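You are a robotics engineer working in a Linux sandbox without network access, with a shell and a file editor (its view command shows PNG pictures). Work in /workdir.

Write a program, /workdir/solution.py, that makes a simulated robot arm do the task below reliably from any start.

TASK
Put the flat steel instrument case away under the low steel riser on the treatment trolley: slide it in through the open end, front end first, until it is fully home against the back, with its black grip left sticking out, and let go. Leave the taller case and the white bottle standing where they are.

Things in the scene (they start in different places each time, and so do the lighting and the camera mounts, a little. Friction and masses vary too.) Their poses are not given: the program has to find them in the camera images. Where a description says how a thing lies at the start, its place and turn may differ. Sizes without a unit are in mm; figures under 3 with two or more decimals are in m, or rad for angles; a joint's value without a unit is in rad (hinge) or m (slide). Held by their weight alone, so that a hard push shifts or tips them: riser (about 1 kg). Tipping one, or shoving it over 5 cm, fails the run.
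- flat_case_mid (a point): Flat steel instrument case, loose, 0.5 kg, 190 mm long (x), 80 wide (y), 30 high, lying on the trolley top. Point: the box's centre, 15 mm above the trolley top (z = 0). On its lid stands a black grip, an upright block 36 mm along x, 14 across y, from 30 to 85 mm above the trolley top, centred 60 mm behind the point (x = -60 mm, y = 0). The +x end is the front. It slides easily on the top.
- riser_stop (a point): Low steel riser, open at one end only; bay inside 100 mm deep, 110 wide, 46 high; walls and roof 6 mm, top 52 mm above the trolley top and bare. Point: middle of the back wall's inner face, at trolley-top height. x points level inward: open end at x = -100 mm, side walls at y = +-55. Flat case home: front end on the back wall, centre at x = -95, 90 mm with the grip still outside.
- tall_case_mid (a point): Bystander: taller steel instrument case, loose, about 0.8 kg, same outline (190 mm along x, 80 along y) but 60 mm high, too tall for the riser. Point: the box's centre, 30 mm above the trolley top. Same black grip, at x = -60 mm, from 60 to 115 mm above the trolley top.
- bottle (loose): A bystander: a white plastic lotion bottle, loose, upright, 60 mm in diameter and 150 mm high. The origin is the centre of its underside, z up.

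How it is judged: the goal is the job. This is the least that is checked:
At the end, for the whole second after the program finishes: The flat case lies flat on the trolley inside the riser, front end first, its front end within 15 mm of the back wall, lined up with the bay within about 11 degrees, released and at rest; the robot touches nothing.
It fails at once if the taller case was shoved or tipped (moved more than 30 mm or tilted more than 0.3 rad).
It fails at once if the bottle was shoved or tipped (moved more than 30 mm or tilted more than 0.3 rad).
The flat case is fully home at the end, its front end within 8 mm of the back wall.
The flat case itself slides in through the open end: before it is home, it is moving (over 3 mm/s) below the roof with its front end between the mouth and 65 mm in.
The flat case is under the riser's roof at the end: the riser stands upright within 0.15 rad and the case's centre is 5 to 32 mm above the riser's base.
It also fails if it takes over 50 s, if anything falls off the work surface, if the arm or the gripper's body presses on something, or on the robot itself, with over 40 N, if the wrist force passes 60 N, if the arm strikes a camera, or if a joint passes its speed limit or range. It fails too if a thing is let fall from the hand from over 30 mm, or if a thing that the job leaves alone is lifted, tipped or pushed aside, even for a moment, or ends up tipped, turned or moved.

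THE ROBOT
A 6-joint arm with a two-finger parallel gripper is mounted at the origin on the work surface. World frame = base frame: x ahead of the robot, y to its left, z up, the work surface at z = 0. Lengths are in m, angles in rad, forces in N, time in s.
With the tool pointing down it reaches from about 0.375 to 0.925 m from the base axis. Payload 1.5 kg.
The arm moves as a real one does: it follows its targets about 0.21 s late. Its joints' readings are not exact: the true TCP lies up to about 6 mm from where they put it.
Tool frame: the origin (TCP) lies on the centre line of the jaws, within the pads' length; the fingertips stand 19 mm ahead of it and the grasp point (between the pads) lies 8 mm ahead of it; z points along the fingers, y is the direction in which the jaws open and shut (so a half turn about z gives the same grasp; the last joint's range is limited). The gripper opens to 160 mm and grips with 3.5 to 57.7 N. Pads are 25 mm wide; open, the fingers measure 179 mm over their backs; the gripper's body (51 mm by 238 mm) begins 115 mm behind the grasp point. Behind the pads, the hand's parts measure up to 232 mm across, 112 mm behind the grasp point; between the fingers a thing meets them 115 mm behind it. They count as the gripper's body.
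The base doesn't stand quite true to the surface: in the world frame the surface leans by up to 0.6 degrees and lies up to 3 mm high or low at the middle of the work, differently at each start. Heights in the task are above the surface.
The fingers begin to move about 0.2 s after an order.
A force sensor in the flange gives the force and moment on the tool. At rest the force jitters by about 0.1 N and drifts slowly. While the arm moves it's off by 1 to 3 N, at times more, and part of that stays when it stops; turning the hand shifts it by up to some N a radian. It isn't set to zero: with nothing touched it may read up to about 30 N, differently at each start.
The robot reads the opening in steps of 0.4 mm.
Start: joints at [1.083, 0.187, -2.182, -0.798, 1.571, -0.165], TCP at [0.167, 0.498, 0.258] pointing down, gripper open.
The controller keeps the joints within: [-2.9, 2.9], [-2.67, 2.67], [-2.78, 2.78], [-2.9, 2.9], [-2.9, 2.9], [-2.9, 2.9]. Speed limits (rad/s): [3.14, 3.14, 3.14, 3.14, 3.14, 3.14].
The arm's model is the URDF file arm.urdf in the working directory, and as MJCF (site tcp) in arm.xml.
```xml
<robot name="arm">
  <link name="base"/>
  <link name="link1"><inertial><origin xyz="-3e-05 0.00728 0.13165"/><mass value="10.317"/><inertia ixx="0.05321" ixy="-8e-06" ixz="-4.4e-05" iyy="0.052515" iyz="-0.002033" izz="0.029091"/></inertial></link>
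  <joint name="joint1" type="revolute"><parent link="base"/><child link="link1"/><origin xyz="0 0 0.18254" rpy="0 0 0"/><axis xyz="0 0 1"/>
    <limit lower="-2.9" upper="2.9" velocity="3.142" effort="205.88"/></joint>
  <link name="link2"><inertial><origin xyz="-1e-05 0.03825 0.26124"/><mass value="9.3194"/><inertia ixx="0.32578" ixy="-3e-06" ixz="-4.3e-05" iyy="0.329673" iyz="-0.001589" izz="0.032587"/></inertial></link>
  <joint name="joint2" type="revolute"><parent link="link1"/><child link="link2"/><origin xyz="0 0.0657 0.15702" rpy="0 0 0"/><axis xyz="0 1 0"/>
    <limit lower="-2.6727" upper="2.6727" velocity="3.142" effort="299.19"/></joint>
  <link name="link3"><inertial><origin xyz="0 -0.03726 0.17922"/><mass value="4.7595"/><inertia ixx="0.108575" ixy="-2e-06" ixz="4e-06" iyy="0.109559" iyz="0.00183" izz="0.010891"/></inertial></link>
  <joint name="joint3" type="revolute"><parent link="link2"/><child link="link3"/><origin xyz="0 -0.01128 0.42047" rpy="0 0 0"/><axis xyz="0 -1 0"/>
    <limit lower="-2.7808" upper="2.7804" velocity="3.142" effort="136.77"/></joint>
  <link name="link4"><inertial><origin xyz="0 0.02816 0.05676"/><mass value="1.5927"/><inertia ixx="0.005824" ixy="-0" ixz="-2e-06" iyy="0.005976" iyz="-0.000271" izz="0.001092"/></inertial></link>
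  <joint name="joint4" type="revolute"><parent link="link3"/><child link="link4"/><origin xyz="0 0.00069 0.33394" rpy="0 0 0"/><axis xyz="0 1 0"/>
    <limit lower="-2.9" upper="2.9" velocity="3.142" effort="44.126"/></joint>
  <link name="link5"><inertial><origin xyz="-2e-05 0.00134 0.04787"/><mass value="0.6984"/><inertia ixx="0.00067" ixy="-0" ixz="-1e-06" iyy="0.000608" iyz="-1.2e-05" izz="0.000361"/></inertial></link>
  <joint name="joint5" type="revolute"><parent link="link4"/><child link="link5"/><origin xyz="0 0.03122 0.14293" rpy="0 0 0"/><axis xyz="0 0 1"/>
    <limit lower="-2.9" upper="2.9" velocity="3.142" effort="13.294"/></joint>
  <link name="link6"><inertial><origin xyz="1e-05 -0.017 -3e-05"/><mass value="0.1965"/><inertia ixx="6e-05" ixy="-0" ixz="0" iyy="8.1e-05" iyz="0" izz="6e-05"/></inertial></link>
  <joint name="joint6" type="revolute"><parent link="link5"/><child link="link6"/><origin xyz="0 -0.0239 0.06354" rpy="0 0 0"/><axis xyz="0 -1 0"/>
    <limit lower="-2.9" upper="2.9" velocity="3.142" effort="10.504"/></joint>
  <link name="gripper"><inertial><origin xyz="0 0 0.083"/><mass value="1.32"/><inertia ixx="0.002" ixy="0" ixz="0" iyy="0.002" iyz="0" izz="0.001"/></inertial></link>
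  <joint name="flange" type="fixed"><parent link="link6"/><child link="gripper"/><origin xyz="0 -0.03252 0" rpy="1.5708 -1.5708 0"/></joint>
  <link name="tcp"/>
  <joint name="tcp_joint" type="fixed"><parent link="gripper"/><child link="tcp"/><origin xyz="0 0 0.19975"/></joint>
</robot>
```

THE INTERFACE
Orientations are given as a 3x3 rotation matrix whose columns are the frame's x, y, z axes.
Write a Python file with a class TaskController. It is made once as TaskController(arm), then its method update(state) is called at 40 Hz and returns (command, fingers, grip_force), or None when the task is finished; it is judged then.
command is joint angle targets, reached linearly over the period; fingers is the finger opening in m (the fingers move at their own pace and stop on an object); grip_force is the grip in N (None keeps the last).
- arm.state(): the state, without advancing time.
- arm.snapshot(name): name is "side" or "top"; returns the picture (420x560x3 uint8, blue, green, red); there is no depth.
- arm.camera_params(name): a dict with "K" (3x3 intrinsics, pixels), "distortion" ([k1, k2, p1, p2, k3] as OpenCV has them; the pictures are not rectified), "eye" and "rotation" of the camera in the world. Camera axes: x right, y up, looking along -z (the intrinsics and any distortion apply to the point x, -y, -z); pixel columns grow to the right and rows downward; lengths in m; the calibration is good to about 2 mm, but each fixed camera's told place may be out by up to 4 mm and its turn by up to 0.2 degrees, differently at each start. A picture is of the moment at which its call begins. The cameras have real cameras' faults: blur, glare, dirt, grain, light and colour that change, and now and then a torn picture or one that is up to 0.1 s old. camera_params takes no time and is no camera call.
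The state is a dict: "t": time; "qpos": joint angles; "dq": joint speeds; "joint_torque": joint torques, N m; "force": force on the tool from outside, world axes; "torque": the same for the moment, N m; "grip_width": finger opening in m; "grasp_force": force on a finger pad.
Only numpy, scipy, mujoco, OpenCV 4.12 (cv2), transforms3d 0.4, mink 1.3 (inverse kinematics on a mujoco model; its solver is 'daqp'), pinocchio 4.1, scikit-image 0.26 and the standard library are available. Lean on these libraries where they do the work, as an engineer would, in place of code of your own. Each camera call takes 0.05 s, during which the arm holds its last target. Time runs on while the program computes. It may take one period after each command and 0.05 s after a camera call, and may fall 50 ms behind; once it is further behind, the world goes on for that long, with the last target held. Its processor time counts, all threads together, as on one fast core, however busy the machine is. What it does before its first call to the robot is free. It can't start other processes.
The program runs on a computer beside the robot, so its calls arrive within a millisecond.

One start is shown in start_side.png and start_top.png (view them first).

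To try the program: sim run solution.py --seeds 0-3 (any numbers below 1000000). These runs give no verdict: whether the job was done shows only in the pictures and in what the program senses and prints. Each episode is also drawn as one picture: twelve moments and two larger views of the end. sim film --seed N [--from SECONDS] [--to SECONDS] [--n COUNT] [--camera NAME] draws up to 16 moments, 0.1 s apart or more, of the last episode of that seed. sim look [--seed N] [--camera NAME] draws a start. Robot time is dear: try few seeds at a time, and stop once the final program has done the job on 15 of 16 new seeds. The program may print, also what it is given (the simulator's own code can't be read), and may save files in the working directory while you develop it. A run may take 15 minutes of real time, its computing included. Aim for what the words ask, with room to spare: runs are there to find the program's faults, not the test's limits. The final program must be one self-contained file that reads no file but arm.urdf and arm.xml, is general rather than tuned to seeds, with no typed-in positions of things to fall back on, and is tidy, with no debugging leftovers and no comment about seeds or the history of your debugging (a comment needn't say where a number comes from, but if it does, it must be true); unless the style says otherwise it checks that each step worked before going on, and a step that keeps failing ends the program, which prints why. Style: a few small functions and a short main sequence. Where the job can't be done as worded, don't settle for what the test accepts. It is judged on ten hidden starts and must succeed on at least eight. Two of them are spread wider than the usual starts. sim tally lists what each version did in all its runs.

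View /workdir/start_side.png

View /workdir/start_top.png

```bash
cd /workdir; ls -la; cat arm.xml; sim --help; nproc; python -V
```

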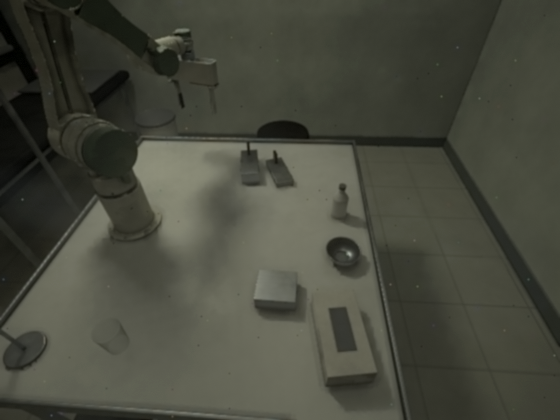

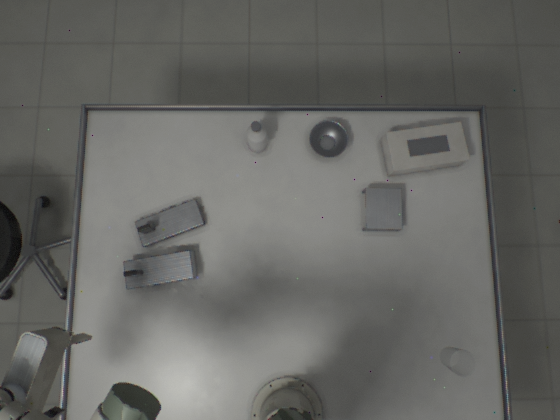

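```text
total 476
drwxr-xr-x  3 agent agent   4096 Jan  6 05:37 .
drwxr-xr-x 23 root  root    4096 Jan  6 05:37 ..
-rw-r--r--  1 agent agent   3054 Jan  1  1970 arm.urdf
-rw-r--r--  1 agent agent   2090 Jan  1  1970 arm.xml
drwxr-xr-x  2 agent agent   4096 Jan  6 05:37 pics
-rw-r--r--  1 agent agent 208850 Jan  1  1970 start_side.png
-rw-r--r--  1 agent agent 257966 Jan  1  1970 start_top.png
<mujoco model="arm">
  <compiler angle="radian" eulerseq="XYZ"/>
  <worldbody>
    <body name="link1" pos="0 0 0.18254" euler="0 0 0">
      <joint name="joint1" axis="0 0 1" range="-2.9 2.9" armature="4.97"/>
      <inertial pos="-3e-05 0.00728 0.13165" mass="10.317" fullinertia="0.05321 0.052515 0.029091 -8e-06 -4.4e-05 -0.002033"/>
      <body name="link2" pos="0 0.0657 0.15702" euler="0 0 0">
        <joint name="joint2" axis="0 1 0" range="-2.6727 2.6727" armature="8.31"/>
        <inertial pos="-1e-05 0.03825 0.26124" mass="9.3194" fullinertia="0.32578 0.329673 0.032587 -3e-06 -4.3e-05 -0.001589"/>
        <body name="link3" pos="0 -0.01128 0.42047" euler="0 0 0">
          <joint name="joint3" axis="0 -1 0" range="-2.7808 2.7804" armature="2.73"/>
          <inertial pos="0 -0.03726 0.17922" mass="4.7595" fullinertia="0.108575 0.109559 0.010891 -2e-06 4e-06 0.00183"/>
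          <body name="link4" pos="0 0.00069 0.33394" euler="0 0 0">
            <joint name="joint4" axis="0 1 0" range="-2.9 2.9" armature="0.348"/>
            <inertial pos="0 0.02816 0.05676" mass="1.5927" fullinertia="0.005824 0.005976 0.001092 -0 -2e-06 -0.000271"/>
            <body name="link5" pos="0 0.03122 0.14293" euler="0 0 0">
              <joint name="joint5" axis="0 0 1" range="-2.9 2.9" armature="0.0732"/>
              <inertial pos="-2e-05 0.00134 0.04787" mass="0.6984" fullinertia="0.00067 0.000608 0.000361 -0 -1e-06 -1.2e-05"/>
              <body name="link6" pos="0 -0.0239 0.06354" euler="0 0 0">
                <joint name="joint6" axis="0 -1 0" range="-2.9 2.9" armature="0.0437"/>
                <inertial pos="1e-05 -0.017 -3e-05" mass="0.1965" fullinertia="6e-05 8.1e-05 6e-05 -0 0 0"/>
                <body name="gripper" pos="0 -0.03252 0" euler="1.5708 -1.5708 0">
                  <inertial pos="0 0 0.083" mass="1.32" diaginertia="0.002 0.002 0.001"/>
                  <site name="tcp" pos="0 0 0.19975"/>
                </body>
              </body>
            </body>
          </body>
        </body>
      </body>
    </body>
  </worldbody>
</mujoco>usage: sim [-h] {run,look,film,tally} ...

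positional arguments:
  {run,look,film,tally}

options:
  -h, --help            show this help message and exit
4
Python 3.13.15
```

```bash
cd /workdir; sim run --help; sim look --help; sim film --help; sim tally; for s in 0 1 2 3; do sim look --seed $s; done; ls pics
```

```text
usage: sim run [-h] [--seeds SEEDS] [--film] program

positional arguments:
  program

options:
  -h, --help     show this help message and exit
  --seeds SEEDS
  --film
usage: sim look [-h] [--seed SEED] [--camera CAMERA]

options:
  -h, --help       show this help message and exit
  --seed SEED
  --camera CAMERA
usage: sim film [-h] [--seed SEED] [--from START] [--to STOP] [--n N]
                [--camera CAMERA]

options:
  -h, --help       show this help message and exit
  --seed SEED
  --from START
  --to STOP
  --n N
  --camera CAMERA
no runs yet
picture: /workdir/pics/look_1.png
picture: /workdir/pics/look_2.png
picture: /workdir/pics/look_3.png
picture: /workdir/pics/look_4.png
look_1.png
look_2.png
look_3.png
look_4.png
```

View /workdir/pics/look_1.png

View /workdir/pics/look_2.png

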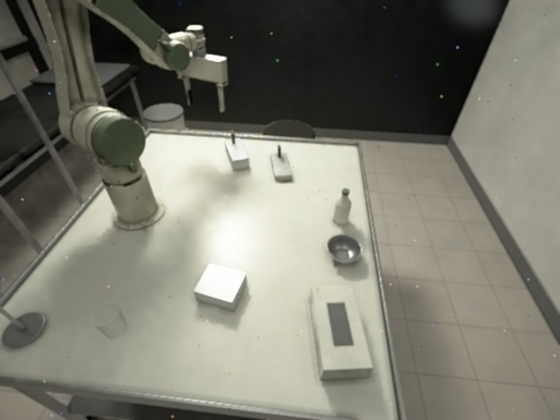

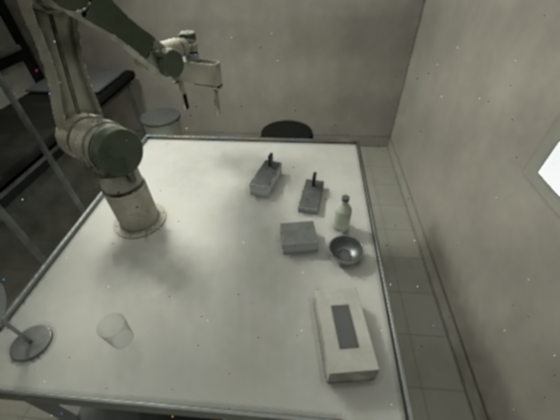

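```bash
cd /workdir; mkdir -p dev/look; for s in $(seq 0 15); do for c in top side; do f=$(sim look --seed $s --camera $c | awk '{print $2}'); mv $f dev/look/${c}_$s.png; done; done
python -c "
import cv2,numpy as np
for c in ['top','side']:
  ims=[cv2.imread(f'dev/look/{c}_{s}.png') for s in range(16)]
  print(ims[0].shape)
  ims=[i[80:400,40:520] if c=='top' else i[100:420,20:500] for i in ims]
  cv2.imwrite(f'dev/{c}_all.png',np.vstack([np.hstack(ims[i*4:i*4+4]) for i in range(4)]))
"
```

View /workdir/dev/top_all.png

View /workdir/dev/side_all.png

```text
(420, 560, 3)
(420, 560, 3)
```

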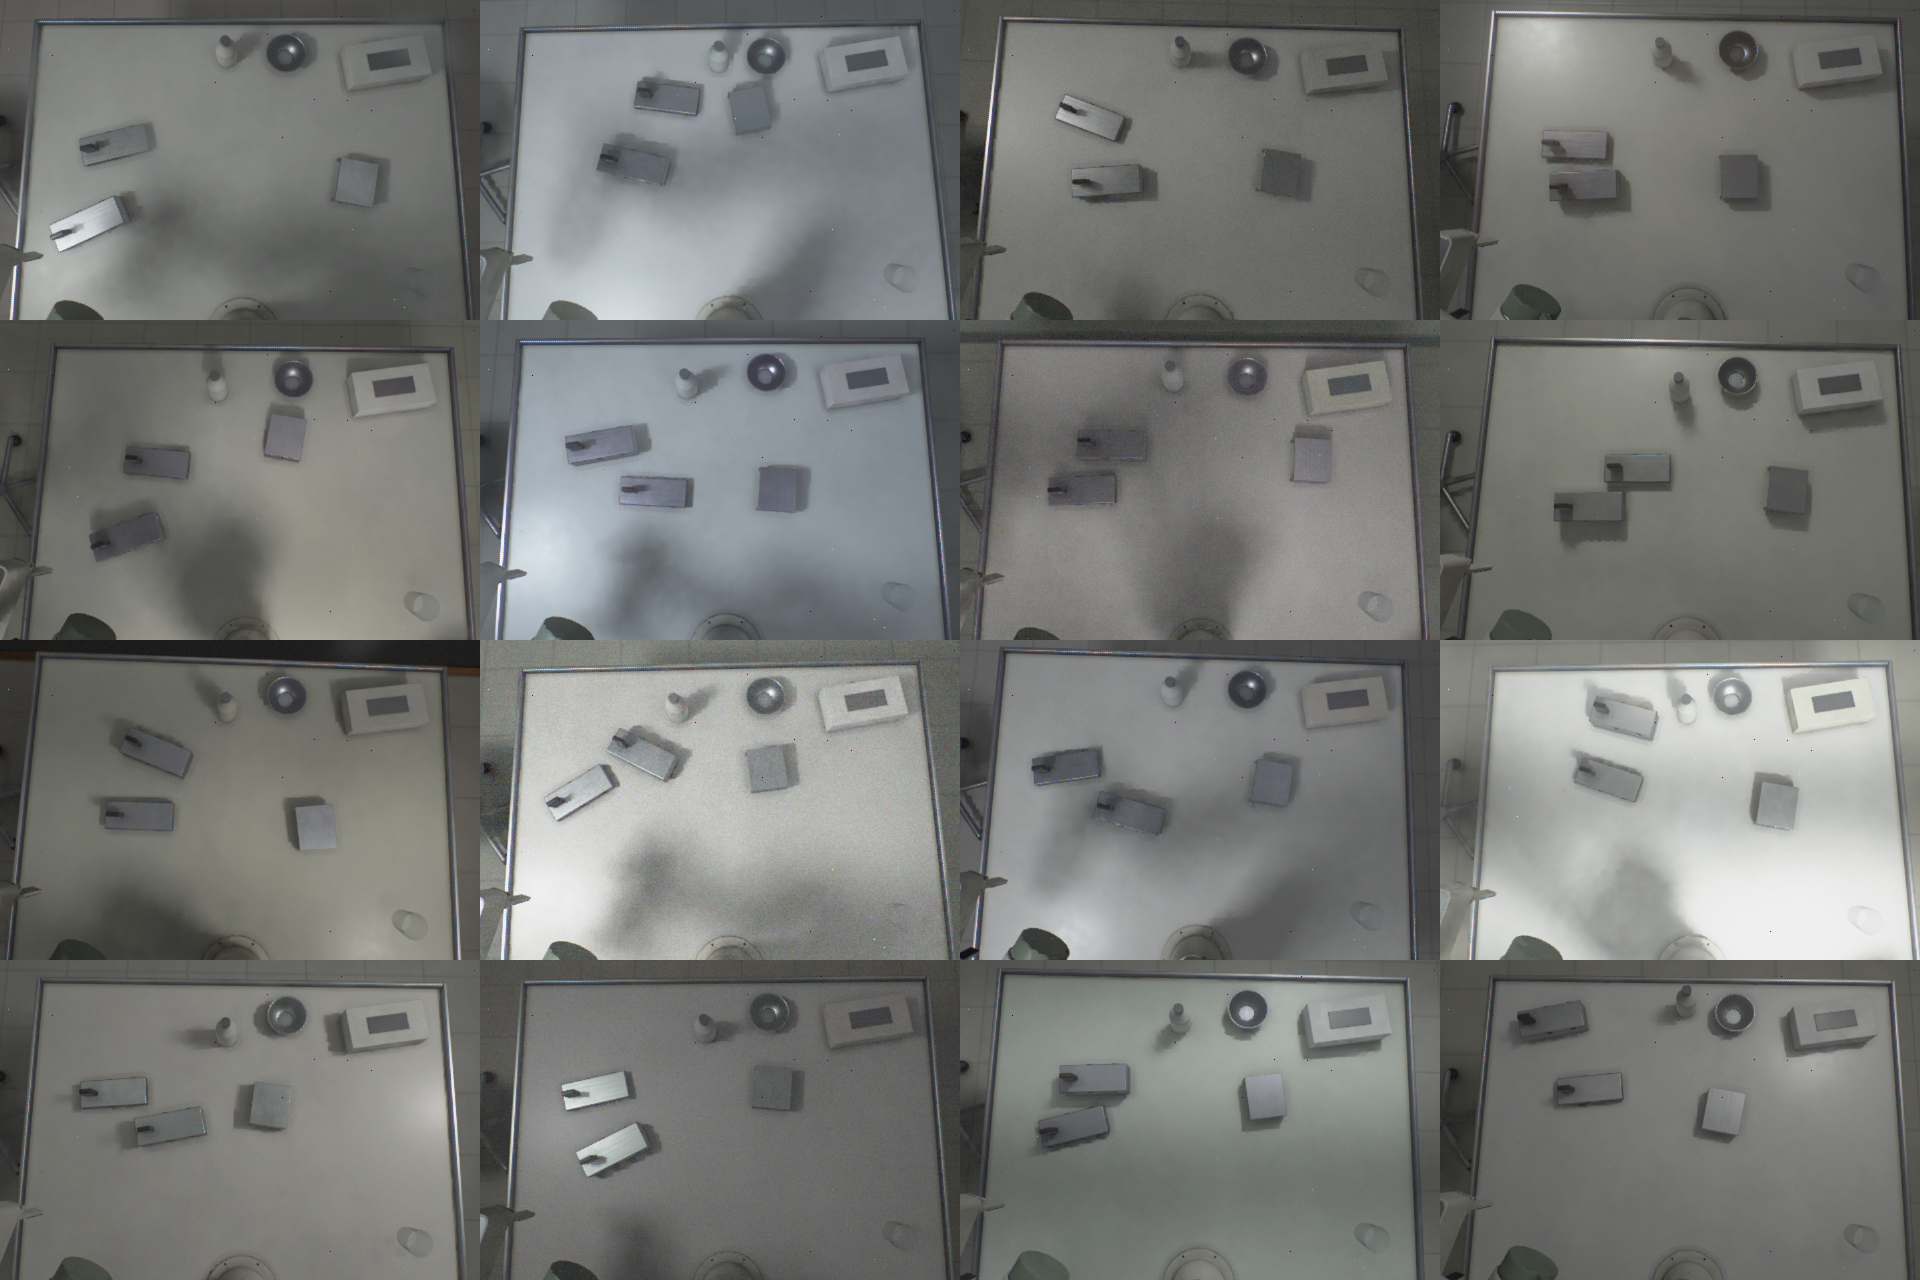

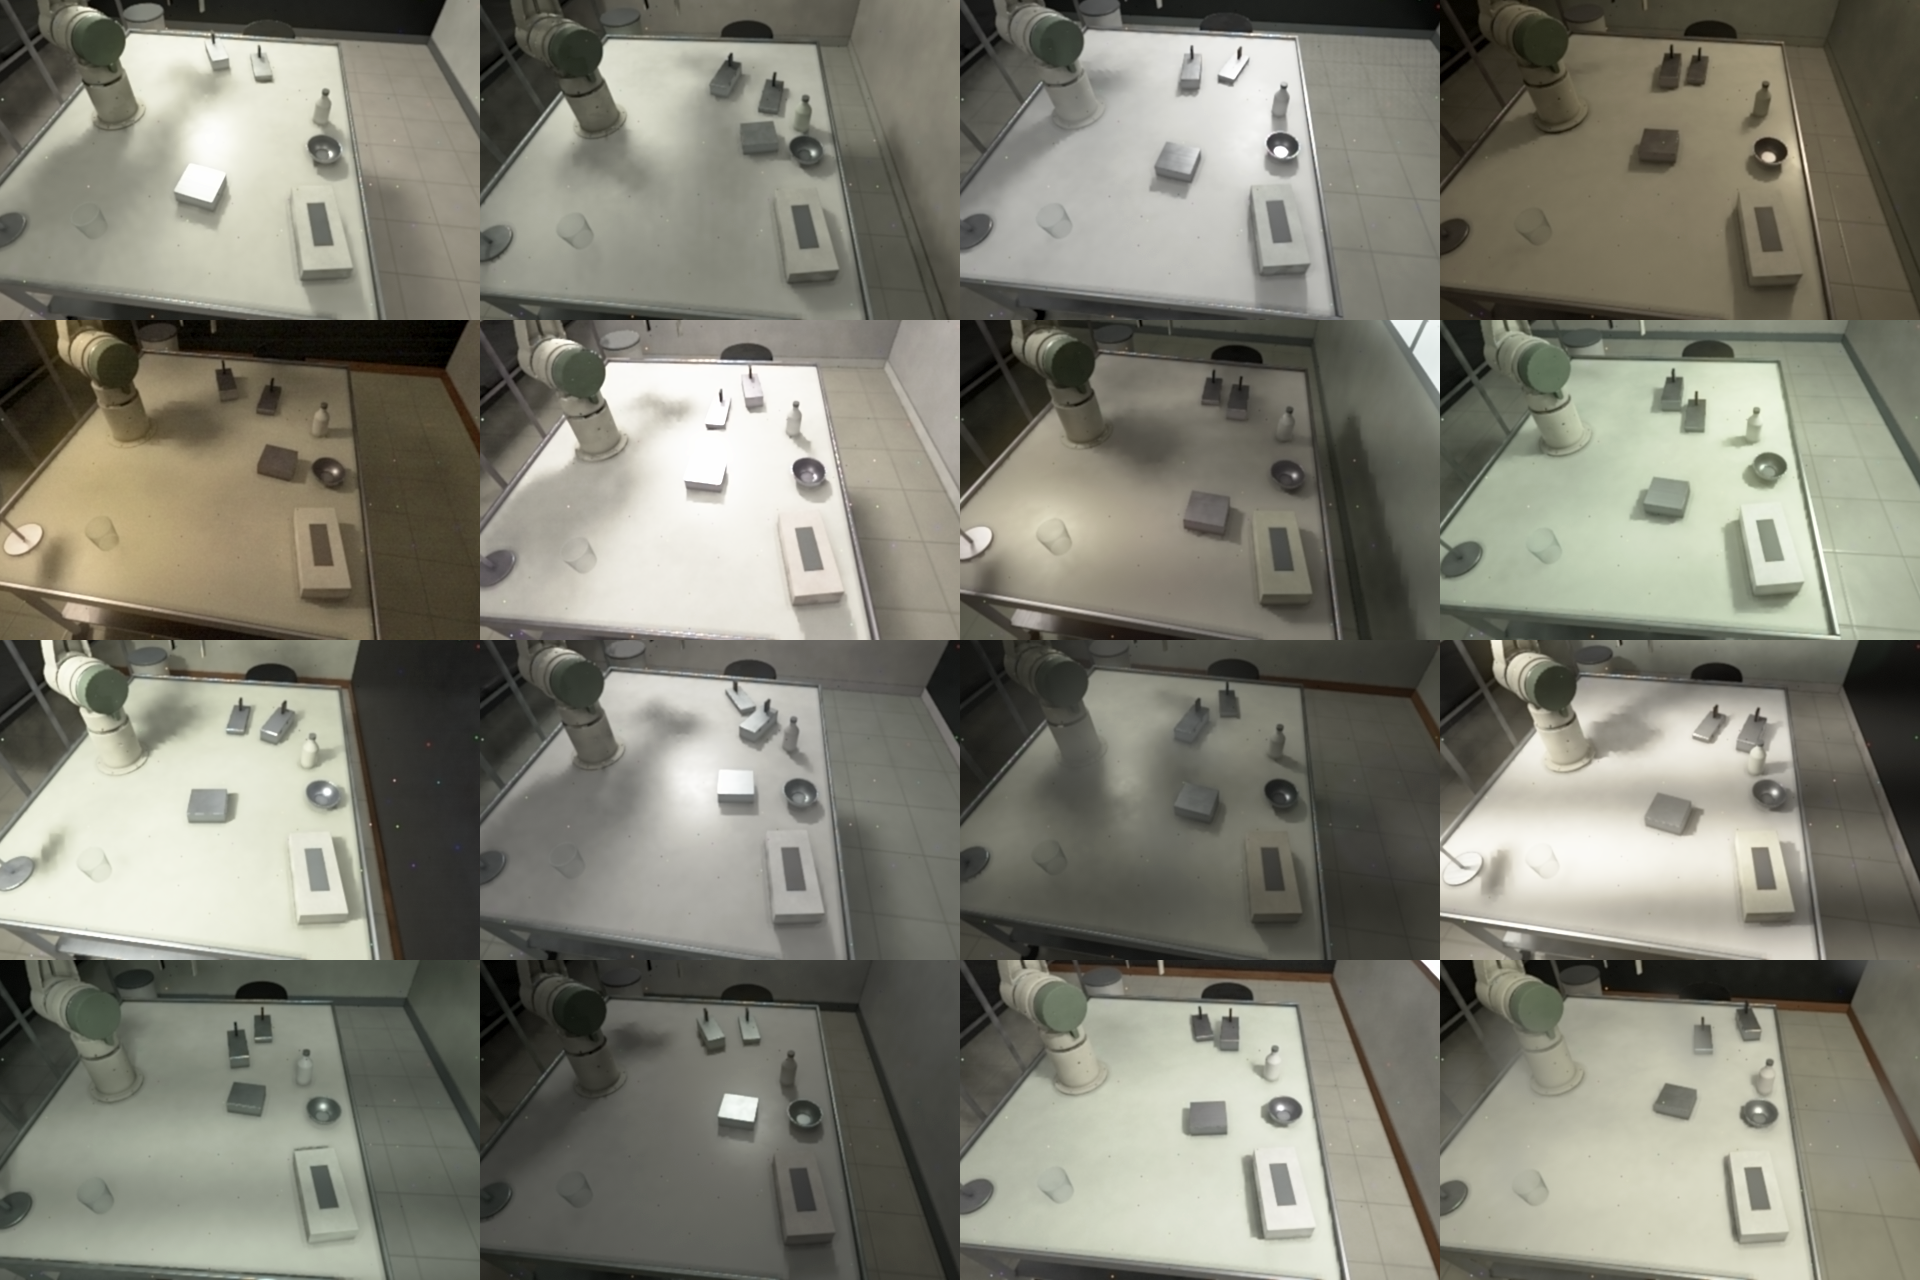

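```bash
cd /workdir; mkdir -p dev/cap; cat > dev/capture.py <<'E'
import numpy as np, pickle, time, os
class TaskController:
    def __init__(s, arm): s.arm=arm
    def update(s, st):
        d={'state':st}
        for c in ('top','side'):
            d[c]=[s.arm.snapshot(c) for _ in range(5)]; d[c+'_p']=s.arm.camera_params(c)
        n=len(os.listdir('/workdir/dev/cap'))
        pickle.dump(d,open(f'/workdir/dev/cap/{time.time_ns()}.pkl','wb'))
        if n==0: print(d['top_p'],d['side_p'],st)
        return None
E
time sim run dev/capture.py --seeds 0-3; ls dev/cap
```

```text
seed 0: ran (1.8 s)
  peaks (forces smoothed over 0.04 s; joint_speed as a share of its limit): {'wrist_N': 0.43, 'joint_speed': 0.0}
seed 1: ran (1.8 s)
  peaks (forces smoothed over 0.04 s; joint_speed as a share of its limit): {'wrist_N': 0.43, 'joint_speed': 0.0}
seed 2: ran (1.8 s)
  peaks (forces smoothed over 0.04 s; joint_speed as a share of its limit): {'wrist_N': 0.44, 'joint_speed': 0.0}
seed 3: ran (1.8 s)
  peaks (forces smoothed over 0.04 s; joint_speed as a share of its limit): {'wrist_N': 0.43, 'joint_speed': 0.0}
  printed:
    {'K': array([[404.2675    ,   0.        , 282.69666667],
           [  0.        , 404.39      , 211.36083333],
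           [  0.        ,   0.        ,   1.        ]]), 'distortion': array([ 5.900e-03, -4.444e-02, -1.500e-04, -7.000e-05,  3.001e-02]), 'eye': array([0.3687535 , 0.00911487, 1.19937438]), 'rotation': array([[ 0.02323488,  0.98889365, -0.14679746],
           [-0.99967209,  0.02140078, -0.01406131],
           [-0.01076356,  0.14707604,  0.98906662]])} {'K': array([[305.98166667,   0.        , 280.67833333],
           [  0.        , 305.795     , 213.79333333],
           [  0.        ,   0.        ,   1.        ]]), 'distortion': array([0., 0., 0., 0., 0.]), 'eye': array([ 0.6130554 , -0.80835317,  0.82058592]), 'rotation': array([[ 0.99503192, -0.0796567 ,  0.05971846],
           [ 0.09810599,  0.68252207, -0.72425054],
           [ 0.01693224,  0.72651114,  0.68694604]])} {'t': 0.0, 'qpos': array([ 1.08270121,  0.19247413, -2.18938974, -0.79191403,  1.57075505,
           -0.16519803]), 'dq': array([-0.00143005,  0.00046351,  0.00184018, -0.00058205, -0.00099825,
           -0.00113497]), 'joint_torque': array([ 2.56702523e-01, -3.22694122e+01,  1.92280975e+01, -5.04886555e+00,
            3.15230243e-02, -5.30673237e-03]), 'force': array([4.06404736, 0.03151758, 0.47300934]), 'torque': array([-7.75918844e-05, -5.41511943e-02, -2.48196465e-02]), 'grasp_force': 0.0, 'grip_width': 0.159991}
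4 run
1799213965202455065.pkl
1799213965479252963.pkl
1799213965688457463.pkl
1799213965749309206.pkl

real	0m5.889s
user	0m0.023s
sys	0m0.011s
```

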